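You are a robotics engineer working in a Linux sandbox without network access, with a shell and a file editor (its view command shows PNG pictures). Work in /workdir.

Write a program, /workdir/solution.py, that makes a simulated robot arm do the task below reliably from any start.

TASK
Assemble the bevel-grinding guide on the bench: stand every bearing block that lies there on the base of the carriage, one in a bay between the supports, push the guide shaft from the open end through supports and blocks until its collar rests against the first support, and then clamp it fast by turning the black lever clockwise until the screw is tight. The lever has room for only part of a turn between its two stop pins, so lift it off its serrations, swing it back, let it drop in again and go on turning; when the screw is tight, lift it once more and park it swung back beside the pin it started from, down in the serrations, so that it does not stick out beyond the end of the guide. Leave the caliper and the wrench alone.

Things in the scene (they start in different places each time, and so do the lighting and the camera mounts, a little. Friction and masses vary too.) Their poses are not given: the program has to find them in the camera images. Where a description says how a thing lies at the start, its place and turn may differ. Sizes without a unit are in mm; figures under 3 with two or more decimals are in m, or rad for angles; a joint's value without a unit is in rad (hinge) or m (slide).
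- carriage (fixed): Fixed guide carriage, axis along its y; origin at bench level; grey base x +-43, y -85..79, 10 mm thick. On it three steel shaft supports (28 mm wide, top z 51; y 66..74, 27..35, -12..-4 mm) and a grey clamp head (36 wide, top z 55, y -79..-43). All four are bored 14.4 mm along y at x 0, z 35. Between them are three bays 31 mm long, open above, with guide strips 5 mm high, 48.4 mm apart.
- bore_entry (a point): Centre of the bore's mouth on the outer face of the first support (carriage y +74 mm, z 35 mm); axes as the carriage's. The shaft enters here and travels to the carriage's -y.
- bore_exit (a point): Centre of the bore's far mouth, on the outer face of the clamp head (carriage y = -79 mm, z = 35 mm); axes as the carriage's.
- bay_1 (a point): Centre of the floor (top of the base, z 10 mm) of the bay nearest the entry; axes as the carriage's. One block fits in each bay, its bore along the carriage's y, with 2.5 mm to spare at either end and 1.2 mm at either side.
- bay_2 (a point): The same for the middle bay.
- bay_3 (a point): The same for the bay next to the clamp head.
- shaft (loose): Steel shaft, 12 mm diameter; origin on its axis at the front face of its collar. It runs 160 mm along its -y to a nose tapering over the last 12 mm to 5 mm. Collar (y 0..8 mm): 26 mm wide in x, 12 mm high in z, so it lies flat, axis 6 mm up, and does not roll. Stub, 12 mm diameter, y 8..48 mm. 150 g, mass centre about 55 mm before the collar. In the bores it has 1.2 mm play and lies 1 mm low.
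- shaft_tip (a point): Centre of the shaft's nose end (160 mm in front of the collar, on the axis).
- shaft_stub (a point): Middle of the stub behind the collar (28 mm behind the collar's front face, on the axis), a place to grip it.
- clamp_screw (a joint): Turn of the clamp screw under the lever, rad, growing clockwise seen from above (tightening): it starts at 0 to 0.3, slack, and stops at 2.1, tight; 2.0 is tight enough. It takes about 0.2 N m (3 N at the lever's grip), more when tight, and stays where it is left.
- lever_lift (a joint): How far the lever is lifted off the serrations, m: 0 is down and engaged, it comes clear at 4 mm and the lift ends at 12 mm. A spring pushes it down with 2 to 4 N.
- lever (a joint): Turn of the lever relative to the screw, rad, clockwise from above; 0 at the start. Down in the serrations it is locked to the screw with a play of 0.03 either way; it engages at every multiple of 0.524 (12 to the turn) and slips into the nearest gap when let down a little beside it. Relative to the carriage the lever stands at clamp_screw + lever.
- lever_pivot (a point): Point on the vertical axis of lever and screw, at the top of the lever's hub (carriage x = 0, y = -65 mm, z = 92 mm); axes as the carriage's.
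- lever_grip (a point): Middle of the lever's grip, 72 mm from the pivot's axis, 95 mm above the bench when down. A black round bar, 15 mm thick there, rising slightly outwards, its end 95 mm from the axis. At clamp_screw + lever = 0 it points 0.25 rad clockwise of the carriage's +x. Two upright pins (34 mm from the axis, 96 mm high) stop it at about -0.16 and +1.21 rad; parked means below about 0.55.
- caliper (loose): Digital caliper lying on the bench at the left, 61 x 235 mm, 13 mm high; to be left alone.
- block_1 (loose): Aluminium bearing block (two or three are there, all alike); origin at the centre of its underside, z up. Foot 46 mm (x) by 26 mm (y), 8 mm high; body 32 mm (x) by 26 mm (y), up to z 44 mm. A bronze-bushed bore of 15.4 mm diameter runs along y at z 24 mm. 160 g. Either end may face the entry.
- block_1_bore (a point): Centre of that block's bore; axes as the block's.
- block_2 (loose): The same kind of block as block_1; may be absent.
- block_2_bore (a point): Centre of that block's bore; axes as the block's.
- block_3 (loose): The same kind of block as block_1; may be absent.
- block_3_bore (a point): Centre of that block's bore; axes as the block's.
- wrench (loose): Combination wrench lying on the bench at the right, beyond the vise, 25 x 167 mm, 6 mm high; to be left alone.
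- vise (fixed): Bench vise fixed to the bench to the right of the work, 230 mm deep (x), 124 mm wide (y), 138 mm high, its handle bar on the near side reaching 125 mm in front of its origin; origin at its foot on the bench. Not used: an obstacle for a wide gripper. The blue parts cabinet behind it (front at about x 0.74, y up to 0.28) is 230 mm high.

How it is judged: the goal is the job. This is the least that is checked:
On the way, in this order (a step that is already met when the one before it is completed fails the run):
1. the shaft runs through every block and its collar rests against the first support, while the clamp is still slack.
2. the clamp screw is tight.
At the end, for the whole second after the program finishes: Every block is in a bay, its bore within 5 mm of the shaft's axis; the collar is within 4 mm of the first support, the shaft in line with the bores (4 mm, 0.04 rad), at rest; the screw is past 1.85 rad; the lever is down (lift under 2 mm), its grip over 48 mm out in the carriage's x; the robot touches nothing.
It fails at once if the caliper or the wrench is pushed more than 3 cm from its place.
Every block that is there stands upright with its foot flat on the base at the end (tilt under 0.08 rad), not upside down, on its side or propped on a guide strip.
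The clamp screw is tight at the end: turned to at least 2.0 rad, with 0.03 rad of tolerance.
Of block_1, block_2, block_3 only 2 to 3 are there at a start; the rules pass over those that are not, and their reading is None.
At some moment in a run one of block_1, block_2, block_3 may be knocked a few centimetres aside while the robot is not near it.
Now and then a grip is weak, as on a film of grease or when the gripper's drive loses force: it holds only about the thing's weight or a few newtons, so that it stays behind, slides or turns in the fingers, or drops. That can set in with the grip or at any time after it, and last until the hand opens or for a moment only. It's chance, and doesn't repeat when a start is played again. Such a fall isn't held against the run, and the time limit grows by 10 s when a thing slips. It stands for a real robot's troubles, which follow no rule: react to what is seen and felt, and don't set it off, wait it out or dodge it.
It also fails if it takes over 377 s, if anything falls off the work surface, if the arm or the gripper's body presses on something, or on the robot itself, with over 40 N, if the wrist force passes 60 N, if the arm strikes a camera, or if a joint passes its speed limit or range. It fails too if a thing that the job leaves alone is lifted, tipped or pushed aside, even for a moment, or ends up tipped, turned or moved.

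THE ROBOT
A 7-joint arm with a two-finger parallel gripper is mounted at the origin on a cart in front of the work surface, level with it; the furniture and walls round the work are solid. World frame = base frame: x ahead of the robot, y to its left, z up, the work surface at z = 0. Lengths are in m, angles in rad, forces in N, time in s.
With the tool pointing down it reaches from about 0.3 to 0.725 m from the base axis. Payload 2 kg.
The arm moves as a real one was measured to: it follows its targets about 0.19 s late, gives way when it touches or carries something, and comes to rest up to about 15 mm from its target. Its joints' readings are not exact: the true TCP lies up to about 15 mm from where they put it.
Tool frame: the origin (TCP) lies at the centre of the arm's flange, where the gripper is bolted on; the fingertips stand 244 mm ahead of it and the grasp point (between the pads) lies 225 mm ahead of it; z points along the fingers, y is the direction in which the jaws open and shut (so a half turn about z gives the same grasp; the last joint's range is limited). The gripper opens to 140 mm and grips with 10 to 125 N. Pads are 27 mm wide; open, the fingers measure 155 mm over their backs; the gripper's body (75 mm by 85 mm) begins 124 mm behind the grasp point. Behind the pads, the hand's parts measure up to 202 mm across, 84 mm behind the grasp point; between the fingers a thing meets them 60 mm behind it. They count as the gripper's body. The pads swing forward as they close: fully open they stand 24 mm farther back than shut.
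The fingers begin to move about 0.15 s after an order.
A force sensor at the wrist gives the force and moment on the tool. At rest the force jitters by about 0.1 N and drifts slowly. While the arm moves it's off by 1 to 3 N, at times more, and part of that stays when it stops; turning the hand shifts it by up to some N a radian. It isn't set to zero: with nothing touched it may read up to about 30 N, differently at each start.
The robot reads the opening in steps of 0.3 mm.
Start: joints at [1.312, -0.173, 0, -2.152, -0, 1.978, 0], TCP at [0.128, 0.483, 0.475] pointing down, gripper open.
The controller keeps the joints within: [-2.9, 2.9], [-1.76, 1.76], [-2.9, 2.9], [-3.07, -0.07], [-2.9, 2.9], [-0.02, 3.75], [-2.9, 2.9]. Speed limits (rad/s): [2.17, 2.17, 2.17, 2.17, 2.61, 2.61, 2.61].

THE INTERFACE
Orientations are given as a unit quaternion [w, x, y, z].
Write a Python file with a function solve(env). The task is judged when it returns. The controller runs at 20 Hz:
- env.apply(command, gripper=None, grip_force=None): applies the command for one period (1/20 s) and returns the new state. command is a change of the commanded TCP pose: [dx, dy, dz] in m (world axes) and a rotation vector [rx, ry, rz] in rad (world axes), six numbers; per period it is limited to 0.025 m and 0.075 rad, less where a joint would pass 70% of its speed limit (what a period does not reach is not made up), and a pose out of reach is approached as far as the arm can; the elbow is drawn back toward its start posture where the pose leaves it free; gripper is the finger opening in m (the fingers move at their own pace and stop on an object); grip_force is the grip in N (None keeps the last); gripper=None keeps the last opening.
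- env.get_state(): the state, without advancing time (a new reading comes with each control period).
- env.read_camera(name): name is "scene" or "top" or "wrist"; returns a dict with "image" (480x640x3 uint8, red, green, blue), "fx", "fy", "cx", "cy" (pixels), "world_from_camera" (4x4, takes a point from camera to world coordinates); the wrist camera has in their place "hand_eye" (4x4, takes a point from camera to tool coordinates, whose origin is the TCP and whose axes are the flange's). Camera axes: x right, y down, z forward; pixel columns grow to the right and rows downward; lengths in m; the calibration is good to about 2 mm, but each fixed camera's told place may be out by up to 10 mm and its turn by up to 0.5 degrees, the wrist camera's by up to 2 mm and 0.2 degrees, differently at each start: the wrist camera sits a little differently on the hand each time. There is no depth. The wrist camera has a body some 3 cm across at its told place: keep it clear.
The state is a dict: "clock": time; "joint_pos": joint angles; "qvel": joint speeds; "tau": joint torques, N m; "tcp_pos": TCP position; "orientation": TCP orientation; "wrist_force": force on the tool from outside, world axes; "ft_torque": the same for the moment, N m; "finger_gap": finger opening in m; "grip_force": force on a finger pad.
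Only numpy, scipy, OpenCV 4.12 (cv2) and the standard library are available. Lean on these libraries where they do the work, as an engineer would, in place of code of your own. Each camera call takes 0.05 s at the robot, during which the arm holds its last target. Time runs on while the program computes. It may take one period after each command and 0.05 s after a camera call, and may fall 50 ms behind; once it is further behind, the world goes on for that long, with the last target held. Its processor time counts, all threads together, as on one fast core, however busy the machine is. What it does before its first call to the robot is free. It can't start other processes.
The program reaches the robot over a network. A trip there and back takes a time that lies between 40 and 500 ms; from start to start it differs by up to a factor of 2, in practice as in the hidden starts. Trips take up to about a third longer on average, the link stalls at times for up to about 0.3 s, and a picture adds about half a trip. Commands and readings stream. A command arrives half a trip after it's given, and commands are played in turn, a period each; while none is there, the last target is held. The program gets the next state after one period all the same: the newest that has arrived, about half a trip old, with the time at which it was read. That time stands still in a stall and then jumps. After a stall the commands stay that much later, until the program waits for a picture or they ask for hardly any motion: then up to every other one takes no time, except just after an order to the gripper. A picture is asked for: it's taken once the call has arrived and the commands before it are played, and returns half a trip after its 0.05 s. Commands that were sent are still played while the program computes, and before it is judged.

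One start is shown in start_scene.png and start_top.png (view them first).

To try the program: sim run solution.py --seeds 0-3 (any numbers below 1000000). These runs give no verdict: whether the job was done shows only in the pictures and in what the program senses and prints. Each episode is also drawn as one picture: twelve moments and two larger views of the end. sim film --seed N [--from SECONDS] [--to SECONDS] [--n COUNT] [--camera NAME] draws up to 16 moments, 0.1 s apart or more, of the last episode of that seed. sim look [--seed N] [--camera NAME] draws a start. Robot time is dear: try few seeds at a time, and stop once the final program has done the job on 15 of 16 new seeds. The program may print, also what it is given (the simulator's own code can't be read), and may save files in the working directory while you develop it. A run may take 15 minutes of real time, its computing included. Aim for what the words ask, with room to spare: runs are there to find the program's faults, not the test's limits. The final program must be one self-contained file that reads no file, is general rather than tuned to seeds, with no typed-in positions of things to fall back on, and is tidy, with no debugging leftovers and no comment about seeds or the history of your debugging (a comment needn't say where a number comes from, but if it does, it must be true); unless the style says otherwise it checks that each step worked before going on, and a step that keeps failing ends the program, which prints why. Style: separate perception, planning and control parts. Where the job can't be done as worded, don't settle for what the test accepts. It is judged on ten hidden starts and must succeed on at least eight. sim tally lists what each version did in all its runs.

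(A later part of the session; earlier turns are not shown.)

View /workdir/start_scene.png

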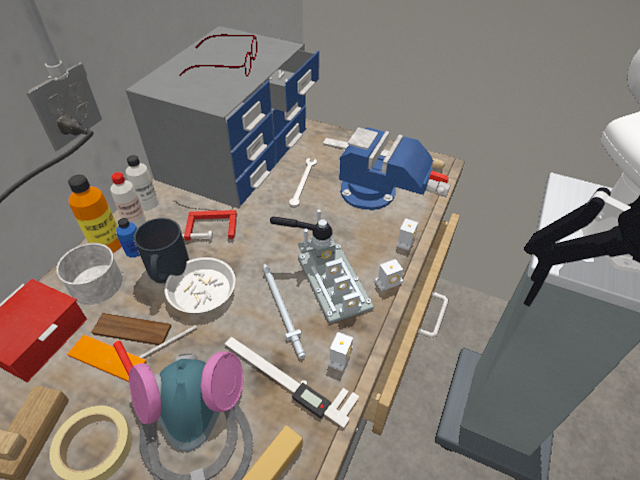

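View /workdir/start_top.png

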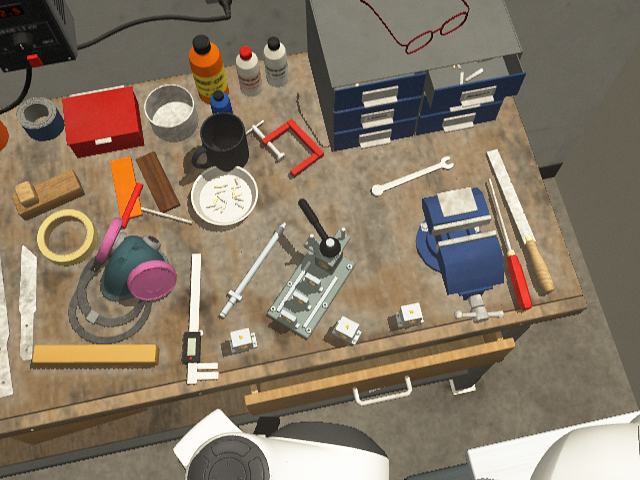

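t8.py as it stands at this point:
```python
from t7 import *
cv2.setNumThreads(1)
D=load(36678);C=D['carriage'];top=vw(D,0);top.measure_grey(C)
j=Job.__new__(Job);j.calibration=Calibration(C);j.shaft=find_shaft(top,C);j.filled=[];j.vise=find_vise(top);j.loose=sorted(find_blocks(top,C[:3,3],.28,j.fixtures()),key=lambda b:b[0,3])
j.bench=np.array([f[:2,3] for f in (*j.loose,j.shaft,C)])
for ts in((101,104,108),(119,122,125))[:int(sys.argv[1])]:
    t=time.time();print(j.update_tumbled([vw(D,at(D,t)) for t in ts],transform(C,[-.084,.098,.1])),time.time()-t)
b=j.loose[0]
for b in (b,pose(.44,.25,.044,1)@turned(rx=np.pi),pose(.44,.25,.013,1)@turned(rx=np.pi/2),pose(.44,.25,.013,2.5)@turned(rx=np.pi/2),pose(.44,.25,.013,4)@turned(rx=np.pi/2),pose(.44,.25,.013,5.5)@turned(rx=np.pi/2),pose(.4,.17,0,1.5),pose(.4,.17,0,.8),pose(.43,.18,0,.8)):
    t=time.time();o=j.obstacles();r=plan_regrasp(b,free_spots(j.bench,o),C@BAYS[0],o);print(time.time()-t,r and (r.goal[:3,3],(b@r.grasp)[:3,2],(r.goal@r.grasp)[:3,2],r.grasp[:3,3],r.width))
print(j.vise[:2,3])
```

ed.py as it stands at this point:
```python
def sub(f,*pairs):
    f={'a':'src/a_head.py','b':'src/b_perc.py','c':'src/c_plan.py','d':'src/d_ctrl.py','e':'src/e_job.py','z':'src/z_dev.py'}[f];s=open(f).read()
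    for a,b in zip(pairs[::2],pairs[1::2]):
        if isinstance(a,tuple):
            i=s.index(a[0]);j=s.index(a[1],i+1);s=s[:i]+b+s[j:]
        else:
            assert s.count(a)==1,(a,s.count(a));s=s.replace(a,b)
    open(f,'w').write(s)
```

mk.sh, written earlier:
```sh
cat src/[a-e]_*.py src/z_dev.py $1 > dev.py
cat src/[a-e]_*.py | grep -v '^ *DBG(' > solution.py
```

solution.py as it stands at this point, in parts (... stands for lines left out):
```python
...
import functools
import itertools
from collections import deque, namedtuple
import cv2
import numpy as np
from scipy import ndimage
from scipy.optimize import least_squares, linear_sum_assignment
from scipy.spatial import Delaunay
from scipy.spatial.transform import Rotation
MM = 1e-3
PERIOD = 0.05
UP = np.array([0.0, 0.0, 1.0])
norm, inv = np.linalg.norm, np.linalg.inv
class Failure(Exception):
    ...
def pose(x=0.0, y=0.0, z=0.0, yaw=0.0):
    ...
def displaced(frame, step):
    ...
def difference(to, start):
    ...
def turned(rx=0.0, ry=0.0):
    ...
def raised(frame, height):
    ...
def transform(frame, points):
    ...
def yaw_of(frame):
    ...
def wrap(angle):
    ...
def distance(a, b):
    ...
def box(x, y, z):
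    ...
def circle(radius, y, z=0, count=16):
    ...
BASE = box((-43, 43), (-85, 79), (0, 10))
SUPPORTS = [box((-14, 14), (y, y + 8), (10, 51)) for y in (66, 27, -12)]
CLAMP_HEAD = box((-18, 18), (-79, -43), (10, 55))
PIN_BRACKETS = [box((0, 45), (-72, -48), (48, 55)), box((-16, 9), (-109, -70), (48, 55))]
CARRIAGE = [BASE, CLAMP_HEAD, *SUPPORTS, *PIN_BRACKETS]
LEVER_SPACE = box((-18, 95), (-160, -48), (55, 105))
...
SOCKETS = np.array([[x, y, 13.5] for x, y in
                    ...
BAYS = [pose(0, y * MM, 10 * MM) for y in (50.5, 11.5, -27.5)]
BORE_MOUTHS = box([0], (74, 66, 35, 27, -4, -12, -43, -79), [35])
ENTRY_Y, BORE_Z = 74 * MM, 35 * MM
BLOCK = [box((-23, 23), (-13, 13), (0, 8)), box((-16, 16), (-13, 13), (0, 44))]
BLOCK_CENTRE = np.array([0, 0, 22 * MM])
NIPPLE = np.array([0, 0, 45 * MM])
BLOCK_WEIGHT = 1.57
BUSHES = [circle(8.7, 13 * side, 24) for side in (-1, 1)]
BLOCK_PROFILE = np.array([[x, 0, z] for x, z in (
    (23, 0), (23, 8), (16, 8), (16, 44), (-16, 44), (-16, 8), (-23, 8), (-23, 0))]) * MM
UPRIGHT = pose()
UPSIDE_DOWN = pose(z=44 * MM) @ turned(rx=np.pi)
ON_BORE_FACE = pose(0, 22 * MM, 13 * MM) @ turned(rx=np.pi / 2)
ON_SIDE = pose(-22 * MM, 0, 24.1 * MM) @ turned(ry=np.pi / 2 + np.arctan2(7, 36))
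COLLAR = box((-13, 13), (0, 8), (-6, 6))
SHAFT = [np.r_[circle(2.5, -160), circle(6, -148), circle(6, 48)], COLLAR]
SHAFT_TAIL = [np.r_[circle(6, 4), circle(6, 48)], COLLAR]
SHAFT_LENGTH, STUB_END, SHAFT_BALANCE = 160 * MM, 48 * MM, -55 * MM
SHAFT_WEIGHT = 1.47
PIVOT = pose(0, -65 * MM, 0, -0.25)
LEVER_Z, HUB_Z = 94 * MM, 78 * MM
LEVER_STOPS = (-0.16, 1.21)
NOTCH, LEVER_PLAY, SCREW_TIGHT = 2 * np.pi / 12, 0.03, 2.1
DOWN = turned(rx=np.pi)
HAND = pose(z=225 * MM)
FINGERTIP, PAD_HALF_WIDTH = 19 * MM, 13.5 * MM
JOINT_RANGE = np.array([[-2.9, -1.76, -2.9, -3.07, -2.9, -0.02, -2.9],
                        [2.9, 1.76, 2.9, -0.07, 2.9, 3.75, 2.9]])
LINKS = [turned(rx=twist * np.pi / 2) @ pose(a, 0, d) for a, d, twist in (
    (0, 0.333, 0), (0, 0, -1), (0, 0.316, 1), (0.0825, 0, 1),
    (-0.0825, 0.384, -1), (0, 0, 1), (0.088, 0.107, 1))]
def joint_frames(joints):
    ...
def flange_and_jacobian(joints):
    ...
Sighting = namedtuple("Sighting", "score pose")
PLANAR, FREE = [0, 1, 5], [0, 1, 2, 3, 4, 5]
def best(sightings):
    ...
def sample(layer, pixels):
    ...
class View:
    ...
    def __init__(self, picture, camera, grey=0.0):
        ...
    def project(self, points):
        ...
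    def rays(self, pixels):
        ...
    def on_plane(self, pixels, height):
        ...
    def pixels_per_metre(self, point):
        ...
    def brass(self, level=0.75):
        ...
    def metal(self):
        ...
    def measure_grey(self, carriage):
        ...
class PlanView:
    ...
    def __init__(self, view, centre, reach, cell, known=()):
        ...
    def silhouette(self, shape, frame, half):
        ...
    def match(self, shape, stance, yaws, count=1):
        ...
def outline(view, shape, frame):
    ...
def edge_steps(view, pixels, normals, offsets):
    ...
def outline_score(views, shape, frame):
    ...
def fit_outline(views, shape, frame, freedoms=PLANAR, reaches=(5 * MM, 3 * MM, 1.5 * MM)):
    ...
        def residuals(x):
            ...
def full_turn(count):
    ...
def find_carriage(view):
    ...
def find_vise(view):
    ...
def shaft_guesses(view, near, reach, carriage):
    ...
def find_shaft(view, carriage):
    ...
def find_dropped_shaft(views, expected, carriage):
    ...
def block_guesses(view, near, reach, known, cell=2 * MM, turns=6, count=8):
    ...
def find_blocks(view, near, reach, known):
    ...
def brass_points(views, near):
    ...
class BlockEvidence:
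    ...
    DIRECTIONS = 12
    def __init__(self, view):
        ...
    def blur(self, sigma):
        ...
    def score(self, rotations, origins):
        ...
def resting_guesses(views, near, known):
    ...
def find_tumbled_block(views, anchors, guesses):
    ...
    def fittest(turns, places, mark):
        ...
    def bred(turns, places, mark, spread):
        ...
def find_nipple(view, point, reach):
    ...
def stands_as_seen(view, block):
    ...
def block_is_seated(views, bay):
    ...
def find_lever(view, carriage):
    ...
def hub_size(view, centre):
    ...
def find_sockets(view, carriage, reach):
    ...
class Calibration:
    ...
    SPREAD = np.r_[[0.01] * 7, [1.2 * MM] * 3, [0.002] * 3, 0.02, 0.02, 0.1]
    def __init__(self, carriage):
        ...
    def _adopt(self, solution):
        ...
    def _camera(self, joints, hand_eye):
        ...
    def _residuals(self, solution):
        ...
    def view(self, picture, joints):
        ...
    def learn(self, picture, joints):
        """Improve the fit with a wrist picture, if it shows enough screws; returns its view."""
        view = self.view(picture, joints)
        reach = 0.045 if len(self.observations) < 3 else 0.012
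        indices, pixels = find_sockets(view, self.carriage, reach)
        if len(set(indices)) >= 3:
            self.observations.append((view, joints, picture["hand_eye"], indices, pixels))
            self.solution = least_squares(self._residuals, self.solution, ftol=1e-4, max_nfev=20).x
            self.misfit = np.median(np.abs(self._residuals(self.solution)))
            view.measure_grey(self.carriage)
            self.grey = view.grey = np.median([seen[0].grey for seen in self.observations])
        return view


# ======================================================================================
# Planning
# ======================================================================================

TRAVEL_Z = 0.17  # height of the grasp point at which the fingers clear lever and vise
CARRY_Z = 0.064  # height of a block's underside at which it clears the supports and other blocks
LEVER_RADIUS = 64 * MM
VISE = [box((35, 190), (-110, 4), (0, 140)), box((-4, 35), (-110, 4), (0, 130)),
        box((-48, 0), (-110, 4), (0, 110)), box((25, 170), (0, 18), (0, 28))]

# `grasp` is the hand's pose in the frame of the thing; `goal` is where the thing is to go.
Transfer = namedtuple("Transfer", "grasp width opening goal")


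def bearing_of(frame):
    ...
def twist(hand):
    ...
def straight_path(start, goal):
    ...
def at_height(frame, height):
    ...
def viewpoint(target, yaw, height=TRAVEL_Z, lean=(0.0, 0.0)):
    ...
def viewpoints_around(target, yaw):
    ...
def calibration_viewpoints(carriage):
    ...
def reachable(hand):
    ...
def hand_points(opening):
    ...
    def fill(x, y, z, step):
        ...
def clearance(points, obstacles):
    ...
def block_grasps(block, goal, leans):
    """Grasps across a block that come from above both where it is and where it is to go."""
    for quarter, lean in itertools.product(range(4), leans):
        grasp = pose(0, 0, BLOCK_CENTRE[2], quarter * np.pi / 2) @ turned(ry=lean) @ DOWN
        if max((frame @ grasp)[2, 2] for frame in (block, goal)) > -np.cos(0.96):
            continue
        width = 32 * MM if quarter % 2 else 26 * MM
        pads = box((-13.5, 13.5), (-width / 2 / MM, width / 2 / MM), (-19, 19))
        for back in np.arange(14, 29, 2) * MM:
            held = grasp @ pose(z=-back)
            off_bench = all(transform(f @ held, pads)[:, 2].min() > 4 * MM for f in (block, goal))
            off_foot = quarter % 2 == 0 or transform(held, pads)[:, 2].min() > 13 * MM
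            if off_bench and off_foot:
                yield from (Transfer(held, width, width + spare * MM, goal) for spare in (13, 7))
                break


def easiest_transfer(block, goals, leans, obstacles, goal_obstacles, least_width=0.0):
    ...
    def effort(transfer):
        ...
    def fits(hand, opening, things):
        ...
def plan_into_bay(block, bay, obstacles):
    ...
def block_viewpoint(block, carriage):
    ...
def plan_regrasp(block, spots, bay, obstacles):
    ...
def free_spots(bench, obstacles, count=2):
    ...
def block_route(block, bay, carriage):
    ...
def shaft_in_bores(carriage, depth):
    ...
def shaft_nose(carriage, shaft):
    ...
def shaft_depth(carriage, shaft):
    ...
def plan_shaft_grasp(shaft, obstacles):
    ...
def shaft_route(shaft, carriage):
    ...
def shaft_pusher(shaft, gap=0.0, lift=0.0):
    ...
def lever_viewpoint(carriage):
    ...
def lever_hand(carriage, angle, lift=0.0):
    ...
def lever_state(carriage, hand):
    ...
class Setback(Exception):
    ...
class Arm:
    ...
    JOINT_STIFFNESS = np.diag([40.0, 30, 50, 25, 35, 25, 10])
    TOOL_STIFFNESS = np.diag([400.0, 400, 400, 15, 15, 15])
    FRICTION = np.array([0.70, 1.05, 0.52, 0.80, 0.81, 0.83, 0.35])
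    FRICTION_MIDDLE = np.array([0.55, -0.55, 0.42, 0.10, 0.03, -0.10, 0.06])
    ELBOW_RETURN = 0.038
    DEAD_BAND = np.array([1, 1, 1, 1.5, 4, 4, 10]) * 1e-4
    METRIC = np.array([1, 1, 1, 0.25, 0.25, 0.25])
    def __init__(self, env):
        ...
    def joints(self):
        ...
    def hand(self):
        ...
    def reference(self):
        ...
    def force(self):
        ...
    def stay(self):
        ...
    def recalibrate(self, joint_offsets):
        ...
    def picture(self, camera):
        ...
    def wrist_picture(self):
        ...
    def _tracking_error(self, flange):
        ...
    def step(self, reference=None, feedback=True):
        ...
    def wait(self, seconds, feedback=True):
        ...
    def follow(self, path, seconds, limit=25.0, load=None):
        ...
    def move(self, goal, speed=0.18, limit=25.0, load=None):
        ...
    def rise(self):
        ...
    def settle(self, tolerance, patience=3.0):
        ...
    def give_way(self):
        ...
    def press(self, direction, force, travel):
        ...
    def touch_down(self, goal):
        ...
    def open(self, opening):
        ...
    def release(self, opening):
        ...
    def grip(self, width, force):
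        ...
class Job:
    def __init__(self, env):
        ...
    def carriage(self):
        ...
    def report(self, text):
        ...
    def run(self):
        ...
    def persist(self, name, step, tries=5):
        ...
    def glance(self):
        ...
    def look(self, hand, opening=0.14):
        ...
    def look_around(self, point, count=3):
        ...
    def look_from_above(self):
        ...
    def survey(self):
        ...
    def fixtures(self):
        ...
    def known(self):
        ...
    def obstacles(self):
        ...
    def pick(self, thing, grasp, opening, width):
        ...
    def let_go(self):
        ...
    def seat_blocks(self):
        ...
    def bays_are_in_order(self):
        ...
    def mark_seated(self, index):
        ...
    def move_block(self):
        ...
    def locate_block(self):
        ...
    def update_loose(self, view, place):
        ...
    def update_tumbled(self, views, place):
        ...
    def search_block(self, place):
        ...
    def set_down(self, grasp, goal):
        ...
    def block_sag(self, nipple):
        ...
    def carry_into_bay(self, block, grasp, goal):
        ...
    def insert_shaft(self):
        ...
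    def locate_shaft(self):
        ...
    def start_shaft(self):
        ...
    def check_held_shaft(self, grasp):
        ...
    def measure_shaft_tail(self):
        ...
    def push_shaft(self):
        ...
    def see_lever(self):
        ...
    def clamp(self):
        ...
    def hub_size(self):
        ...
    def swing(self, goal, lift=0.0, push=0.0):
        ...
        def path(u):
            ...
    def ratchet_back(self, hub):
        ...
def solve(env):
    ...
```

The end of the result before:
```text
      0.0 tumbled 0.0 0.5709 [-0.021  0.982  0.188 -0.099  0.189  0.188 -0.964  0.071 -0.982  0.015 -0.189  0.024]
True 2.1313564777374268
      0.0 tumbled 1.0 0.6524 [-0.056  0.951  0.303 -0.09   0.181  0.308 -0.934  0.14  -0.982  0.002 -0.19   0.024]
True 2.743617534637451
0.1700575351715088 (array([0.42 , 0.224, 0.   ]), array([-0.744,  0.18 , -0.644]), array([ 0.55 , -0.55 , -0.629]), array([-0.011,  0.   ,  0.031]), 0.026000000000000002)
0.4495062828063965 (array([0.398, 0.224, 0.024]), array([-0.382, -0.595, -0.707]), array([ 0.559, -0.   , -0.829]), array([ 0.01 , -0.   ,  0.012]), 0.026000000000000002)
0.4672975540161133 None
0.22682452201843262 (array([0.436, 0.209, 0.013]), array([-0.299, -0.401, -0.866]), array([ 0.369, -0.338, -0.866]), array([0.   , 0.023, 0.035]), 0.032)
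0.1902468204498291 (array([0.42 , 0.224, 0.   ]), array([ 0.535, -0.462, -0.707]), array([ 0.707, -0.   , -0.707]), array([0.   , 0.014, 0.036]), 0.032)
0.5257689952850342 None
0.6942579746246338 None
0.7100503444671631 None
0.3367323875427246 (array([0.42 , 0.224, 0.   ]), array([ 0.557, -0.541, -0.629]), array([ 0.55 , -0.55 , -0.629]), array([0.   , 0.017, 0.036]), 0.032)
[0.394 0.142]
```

```bash
cd /workdir; cat >> t8.py <<'E'
for b in (pose(.4,.17,0,1.5),pose(.44,.25,.013,1)@turned(rx=np.pi/2)):
  for t in block_grasps(b,b,np.radians(np.arange(-180,180,30))):
    if t.opening-t.width>.01:h=b@t.grasp;print(t.width,h[:3,2],h[:3,3],reachable(h),np.array([clearance(transform(h,hand_points(t.opening)),[x]) for x in o])*1e3)
E
python3 t8.py 0 | tail -28
```

```text
0.3324296474456787 (array([0.42 , 0.224, 0.   ]), array([ 0.022, -0.777, -0.629]), array([ 0.777,  0.   , -0.629]), array([-0.   ,  0.017,  0.036]), 0.032)
0.49858570098876953 (array([0.398, 0.224, 0.024]), array([-0.382, -0.595, -0.707]), array([ 0.559, -0.   , -0.829]), array([ 0.01 , -0.   ,  0.012]), 0.026000000000000002)
0.522223949432373 None
0.23064279556274414 (array([0.436, 0.209, 0.013]), array([-0.299, -0.401, -0.866]), array([ 0.369, -0.338, -0.866]), array([0.   , 0.023, 0.035]), 0.032)
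0.19123530387878418 (array([0.42 , 0.224, 0.   ]), array([ 0.535, -0.462, -0.707]), array([ 0.707, -0.   , -0.707]), array([0.   , 0.014, 0.036]), 0.032)
0.5137403011322021 None
0.6936228275299072 None
0.7034201622009277 None
0.3324449062347412 (array([0.42 , 0.224, 0.   ]), array([ 0.557, -0.541, -0.629]), array([ 0.55 , -0.55 , -0.629]), array([0.   , 0.017, 0.036]), 0.032)
[0.394 0.142]
0.026000000000000002 [ 0.035  0.499 -0.866] [0.4   0.163 0.034] True [20.92 20.92 20.92 20.92 20.92  0.  ]
0.026000000000000002 [ 0. -0. -1.] [0.4   0.17  0.036] True [27. 27. 27. 27. 27.  0.]
0.026000000000000002 [-0.035 -0.499 -0.866] [0.4   0.177 0.034] True [20.92 20.92 20.92 20.92 20.92  0.  ]
0.032 [-0.499  0.035 -0.866] [0.409 0.169 0.038] False [24.384 24.384 24.384 24.384 24.384  0.   ]
0.032 [ 0.  0. -1.] [0.4   0.17  0.036] True [27. 27. 27. 27. 27.  0.]
0.032 [ 0.499 -0.035 -0.866] [0.391 0.171 0.038] True [24.384 24.384 24.384 24.384 24.384  0.   ]
0.026000000000000002 [-0.035 -0.499 -0.866] [0.4   0.177 0.034] True [20.92 20.92 20.92 20.92 20.92  0.  ]
0.026000000000000002 [-0.  0. -1.] [0.4   0.17  0.036] True [27. 27. 27. 27. 27.  0.]
0.026000000000000002 [ 0.035  0.499 -0.866] [0.4   0.163 0.034] True [20.92 20.92 20.92 20.92 20.92  0.  ]
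0.032 [ 0.499 -0.035 -0.866] [0.391 0.171 0.038] True [24.384 24.384 24.384 24.384 24.384  0.   ]
0.032 [-0. -0. -1.] [0.4   0.17  0.036] True [27. 27. 27. 27. 27.  0.]
0.032 [-0.499  0.035 -0.866] [0.409 0.169 0.038] True [24.384 24.384 24.384 24.384 24.384  0.   ]
0.032 [-0.421  0.27  -0.866] [0.469 0.231 0.036] True [ 9.719 22.312 22.312 22.312 12.649  0.   ]
0.032 [-0.421  0.27  -0.866] [0.469 0.231 0.036] True [ 9.719 22.312 22.312 22.312 12.649  0.   ]
```

```bash
cd /workdir; python3 - <<'E'
from ed import sub
sub('c','box((25, 170), (0, 18), (0, 28))','box((50, 140), (0, 14), (0, 28))',
'''    for quarter, lean in itertools.product(range(4), leans):
        grasp = pose(0, 0, BLOCK_CENTRE[2], quarter * np.pi / 2)''','''    for quarter, lean in itertools.product(range(4), leans):
        height = 28 * MM if quarter % 2 and abs(lean) > 1.2 else BLOCK_CENTRE[2]
        grasp = pose(0, 0, height, quarter * np.pi / 2)''')
E
sh mk.sh drop.py; python3 t8.py 0 | head -9 | cut -c1-200;  time sim run dev.py --seeds 6,8,9,2 | grep -v -E ' (sag|swing) '
```

```text
0.22812700271606445 (array([0.42 , 0.224, 0.   ]), array([ 0.007, -0.259, -0.966]), array([ 0.183, -0.183, -0.966]), array([-0.   ,  0.004,  0.036]), 0.032)
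0.4623122215270996 (array([0.398, 0.224, 0.024]), array([-0.382, -0.595, -0.707]), array([ 0.559, -0.   , -0.829]), array([ 0.01 , -0.   ,  0.012]), 0.026000000000000002)
0.21275568008422852 (array([0.436, 0.209, 0.013]), array([-0., -0., -1.]), array([ 0.,  0., -1.]), array([0.   , 0.014, 0.028]), 0.032)
0.25016140937805176 (array([0.436, 0.209, 0.013]), array([-0.299, -0.401, -0.866]), array([ 0.369, -0.338, -0.866]), array([0.   , 0.023, 0.035]), 0.032)
0.19825029373168945 (array([0.42 , 0.224, 0.   ]), array([ 0.535, -0.462, -0.707]), array([ 0.707, -0.   , -0.707]), array([0.   , 0.014, 0.036]), 0.032)
0.2688724994659424 (array([0.436, 0.209, 0.013]), array([ 0., -0., -1.]), array([-0., -0., -1.]), array([-0.   ,  0.014,  0.028]), 0.032)
0.24593687057495117 (array([0.42 , 0.224, 0.   ]), array([ 0., -0., -1.]), array([ 0., -0., -1.]), array([0.   , 0.   , 0.036]), 0.026000000000000002)
0.6480672359466553 None
0.2411363124847412 (array([0.42 , 0.224, 0.   ]), array([ 0.359, -0.348, -0.866]), array([ 0.354, -0.354, -0.866]), array([0.   , 0.009, 0.038]), 0.032)
seed 6: ran (257.34 s, 10.32 s of it while the program computed)
  peaks (forces smoothed over 0.04 s; joint_speed as a share of its limit): {'wrist_N': 33.74, 'joint_speed': 0.72}
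  printed:
      17.4 s  found 3 blocks
      21.2 s  a block has moved by 64 mm
          21.2 block 1.0 [0.394 0.342] 0.8289
          29.2 inhand [-0.088 -0.733  0.   ] 0.03
          32.4 DROP [-0.     0.049  0.108]
      33.3 s  seating a block: it slipped in the fingers
          47.7 tumbled 2.0 0.6347 [ 0.977 -0.024 -0.211  0.023  0.028  1.     0.015  0.049  0.211 -0.021  0.977  0.015]
      47.7 s  seating a block: there is no room to grip it
          53.1 block 0.9691 [0.394 0.385] 0.2616
          60.5 inhand [ 0.006 -0.24   0.   ] 0.03
          64.1 DROP [-0.     0.055  0.108]
      70.7 s  seating a block: the hand met something in its way
          88.2 tumbled 1.0 0.8179 [-0.123 -0.713 -0.691 -0.082 -0.127  0.701 -0.701  0.061  0.984  0.001 -0.177  0.024]
     107.8 s  block set down for a better grip
          122.0 tumbled 3.0 0.7859 [-0.009 -0.999  0.049 -0.108 -0.172  0.05   0.984  0.035 -0.985 -0.    -0.172  0.024]
     144.4 s  block set down for a better grip
          149.9 block 0.9662 [0.395 0.377] -0.0061
     154.2 s  seating a block: the hand met something in its way
          157.8 block 0.8731 [0.4   0.389] 0.0083
          166.0 inhand [ 0.02  -0.051 -0.   ] 0.0303
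     182.7 s  seating a block: the hand met something in its way
          190.9 block 0.9898 [0.393 0.261] 0.8911
     197.7 s  seating a block: the fingers did not get round it
          201.5 block 0.8774 [0.393 0.261] 0.8927
          209.3 inhand [ 0.13  -1.015  0.   ] 0.03
     225.0 s  seating a block: the hand met something in its way
          229.6 block 0.9473 [0.396 0.255] 0.8802
          237.8 inhand [ 0.225 -0.525  0.   ] 0.03
     254.3 s  seating a block: the hand met something in its way
     255.6 s  stopped: seating a block failed 5 times, at last because the hand met something in its way
    dump 14415 cal [-0.037 -0.04   0.393 -0.372  1.779 -1.211 -0.723 -0.852  0.6    1.243  0.725  0.629  0.066 -0.074  0.128 -0.057] 24 0.4341525940121226 -0.05972414159179013
seed 8: ran (72.31 s, 5.51 s of it while the program computed)
  peaks (forces smoothed over 0.04 s; joint_speed as a share of its limit): {'wrist_N': 8.69, 'joint_speed': 0.67}
  printed:
      16.2 s  found 3 blocks
          20.2 block 0.9423 [0.381 0.459] 1.5305
          27.9 inhand [ 0.046 -0.469 -0.   ] 0.03
          30.7 DROP [0.023 0.088 0.105]
      37.9 s  seating a block: the hand met something in its way
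      41.9 s  a block has moved by 112 mm
      41.9 s  a block has moved by 223 mm
          41.9 block 0.7965 [0.374 0.543] 1.4648
          52.7 tumbled 1.0 0.3771 [ 0.047  0.836 -0.547  0.18  -0.701  0.418  0.578  0.167  0.711  0.356  0.606 -0.014]
          69.6 tumbled 0.0 0.2236 [ 0.4   -0.585 -0.706  0.145 -0.895 -0.081 -0.439  0.212  0.2    0.807 -0.556  0.022]
      69.6 s  stopped: a block is no longer to be found on the bench
    dump 39173 cal [-0.087 -0.026  0.551 -0.386  1.741 -1.267 -0.894  0.656  0.483  0.442  0.39  -0.864 -0.456 -0.048  0.312  0.041] 7 0.2962985668463521 0.1034601165130233
seed 9: ran (303.2 s, 11.04 s of it while the program computed)
  peaks (forces smoothed over 0.04 s; joint_speed as a share of its limit): {'wrist_N': 8.78, 'joint_speed': 0.7}
  printed:
      18.6 s  found 3 blocks
          24.5 block 0.998 [0.395 0.161] 0.0204
          33.2 DROP [-0.13   0.065  0.119]
      34.3 s  seating a block: it slipped in the fingers
          47.2 tumbled 1.0 0.6155 [-0.079  0.892  0.445 -0.091  0.172  0.452 -0.875  0.014 -0.982  0.008 -0.189  0.024]
          60.0 DROP [-0.083 -0.003  0.119]
      61.1 s  seating a block: it slipped in the fingers
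          74.0 tumbled 1.0 0.7884 [ 0.848 -0.029  0.529 -0.08   0.528 -0.023 -0.849  0.051  0.036  0.999 -0.004  0.013]
      95.7 s  block set down for a better grip
          115.2 tumbled 1.0 0.7481 [-0.986 -0.004  0.17  -0.125  0.17  -0.008  0.986  0.044 -0.002  1.     0.008  0.013]
     135.9 s  block set down for a better grip
          140.5 block 0.7703 [0.411 0.224] 1.5914
          149.3 inhand [ 0.049 -1.819  0.002] 0.03
          166.3 landed [-0.048 -0.554  0.053]
     167.7 s  block in bay 1
          173.2 block 0.9953 [0.412 0.478] 0.1
          181.9 inhand [0.089 0.742 0.001] 0.03
          198.5 landed [-0.802 -0.503 -0.648]
     199.8 s  block in bay 2
          204.7 block 0.8489 [0.413 0.398] 2.2705
          213.5 inhand [ 0.012 -2.101  0.002] 0.03
          229.7 landed [-0.118 -0.209 -0.136]
     231.1 s  block in bay 3
          240.6 seated [0.201 2.552 0.321] [-0.003  0.201 -0.013 -0.201]
          240.6 seated [-0.954 -0.448  0.266] [ 0.001  0.052 -0.002 -0.05 ]
          240.6 seated [-0.49   0.014  0.137] [ 0.001  0.03  -0.    -0.028]
          244.3 shaft 0.9991
          253.8 held 0.9359 [ 0.087 -0.412 -0.007] 51.6899 0.0079
          255.2 DROP [0.061 0.147 0.05 ]
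     255.9 s  inserting the shaft: it slipped in the fingers
          260.3 shaft 0.8265
          266.1 dropped 0.9483 [ 0.999 -0.035 -0.     0.059  0.035  0.999  0.002  0.203  0.    -0.002  1.     0.006]
          277.2 held 0.935 [ 0.17  -0.176  0.   ] 51.5613 0.0079
          286.1 started [-0.059 -1.16  -0.104 -1.571  1.16   2.239]
          290.6 tail 0.934 [ 0.01  -0.726  0.   ]
          301.5 tail 0.7589 [-0.471  0.699  0.   ]
     301.5 s  shaft home
     301.5 s  done
    dump 36678 cal [-0.061 -0.049  0.371 -0.351  1.791 -1.206 -0.848 -0.585  0.56   0.656 -0.682 -0.543 -0.234 -0.548 -0.097  0.06 ] 23 0.6127452496929021 -0.028021833742660547
seed 2: ran (68.74 s, 3.86 s of it while the program computed)
  peaks (forces smoothed over 0.04 s; joint_speed as a share of its limit): {'wrist_N': 6.09, 'joint_speed': 0.68}
  printed:
      17.5 s  found 3 blocks
          23.4 block 0.869 [0.402 0.171] 0.2183
          31.2 DROP [-0.123  0.06   0.119]
      32.3 s  seating a block: it slipped in the fingers
          49.2 tumbled 0.0 0.0 None
          66.7 tumbled 0.0 0.0 None
      66.7 s  stopped: a block is no longer to be found on the bench
    dump 33827 cal [-0.065  0.026  0.46  -0.324  1.705 -1.242 -0.982 -0.253 -0.399 -0.658 -0.222 -0.572 -0.279 -0.498 -0.026  0.029] 10 0.4424989220083043 -0.02033768478017823
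seed 2 drawn, picture: /workdir/pics/film_60_2.png
seed 6 drawn, picture: /workdir/pics/film_60_6.png
seed 8 drawn, picture: /workdir/pics/film_60_8.png
seed 9 drawn, picture: /workdir/pics/film_60_9.png
4 run

real	13m57.887s
user	0m0.047s
sys	0m0.013s
```

```bash
cd /workdir; sim film --seed 2 --from 31.2 --to 32.7 --n 12 --camera scene; sim film --seed 8 --from 30.6 --to 40 --n 16 --camera wrist; sim film --seed 6 --from 45 --to 200 --n 16 --camera wrist; sim tally | tail -3; ls -t pics | head -3; python3 -c "
import cv2,glob,os,numpy as np
f=sorted(glob.glob('pics/part*'),key=os.path.getmtime)[-3:];print(f);cv2.imwrite('m.png',np.vstack([cv2.imread(x) for x in f]))"
```

View /workdir/m.png

```text
picture: /workdir/pics/part_1_2.png
picture: /workdir/pics/part_2_8.png
picture: /workdir/pics/part_3_6.png
version 8, dev.py: 4 runs, on seeds 6-9; peak wrist force 11 N, highest fall 61 mm, largest shift of a thing to be left alone 0 mm
version 9, dev.py: 4 runs, on seeds 2,6,8-9; peak wrist force 34 N, highest fall 692 mm, largest shift of a thing to be left alone 0 mm
The program as it stands hasn't run.
part_3_6.png
part_2_8.png
part_1_2.png
['pics/part_1_2.png', 'pics/part_2_8.png', 'pics/part_3_6.png']
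```

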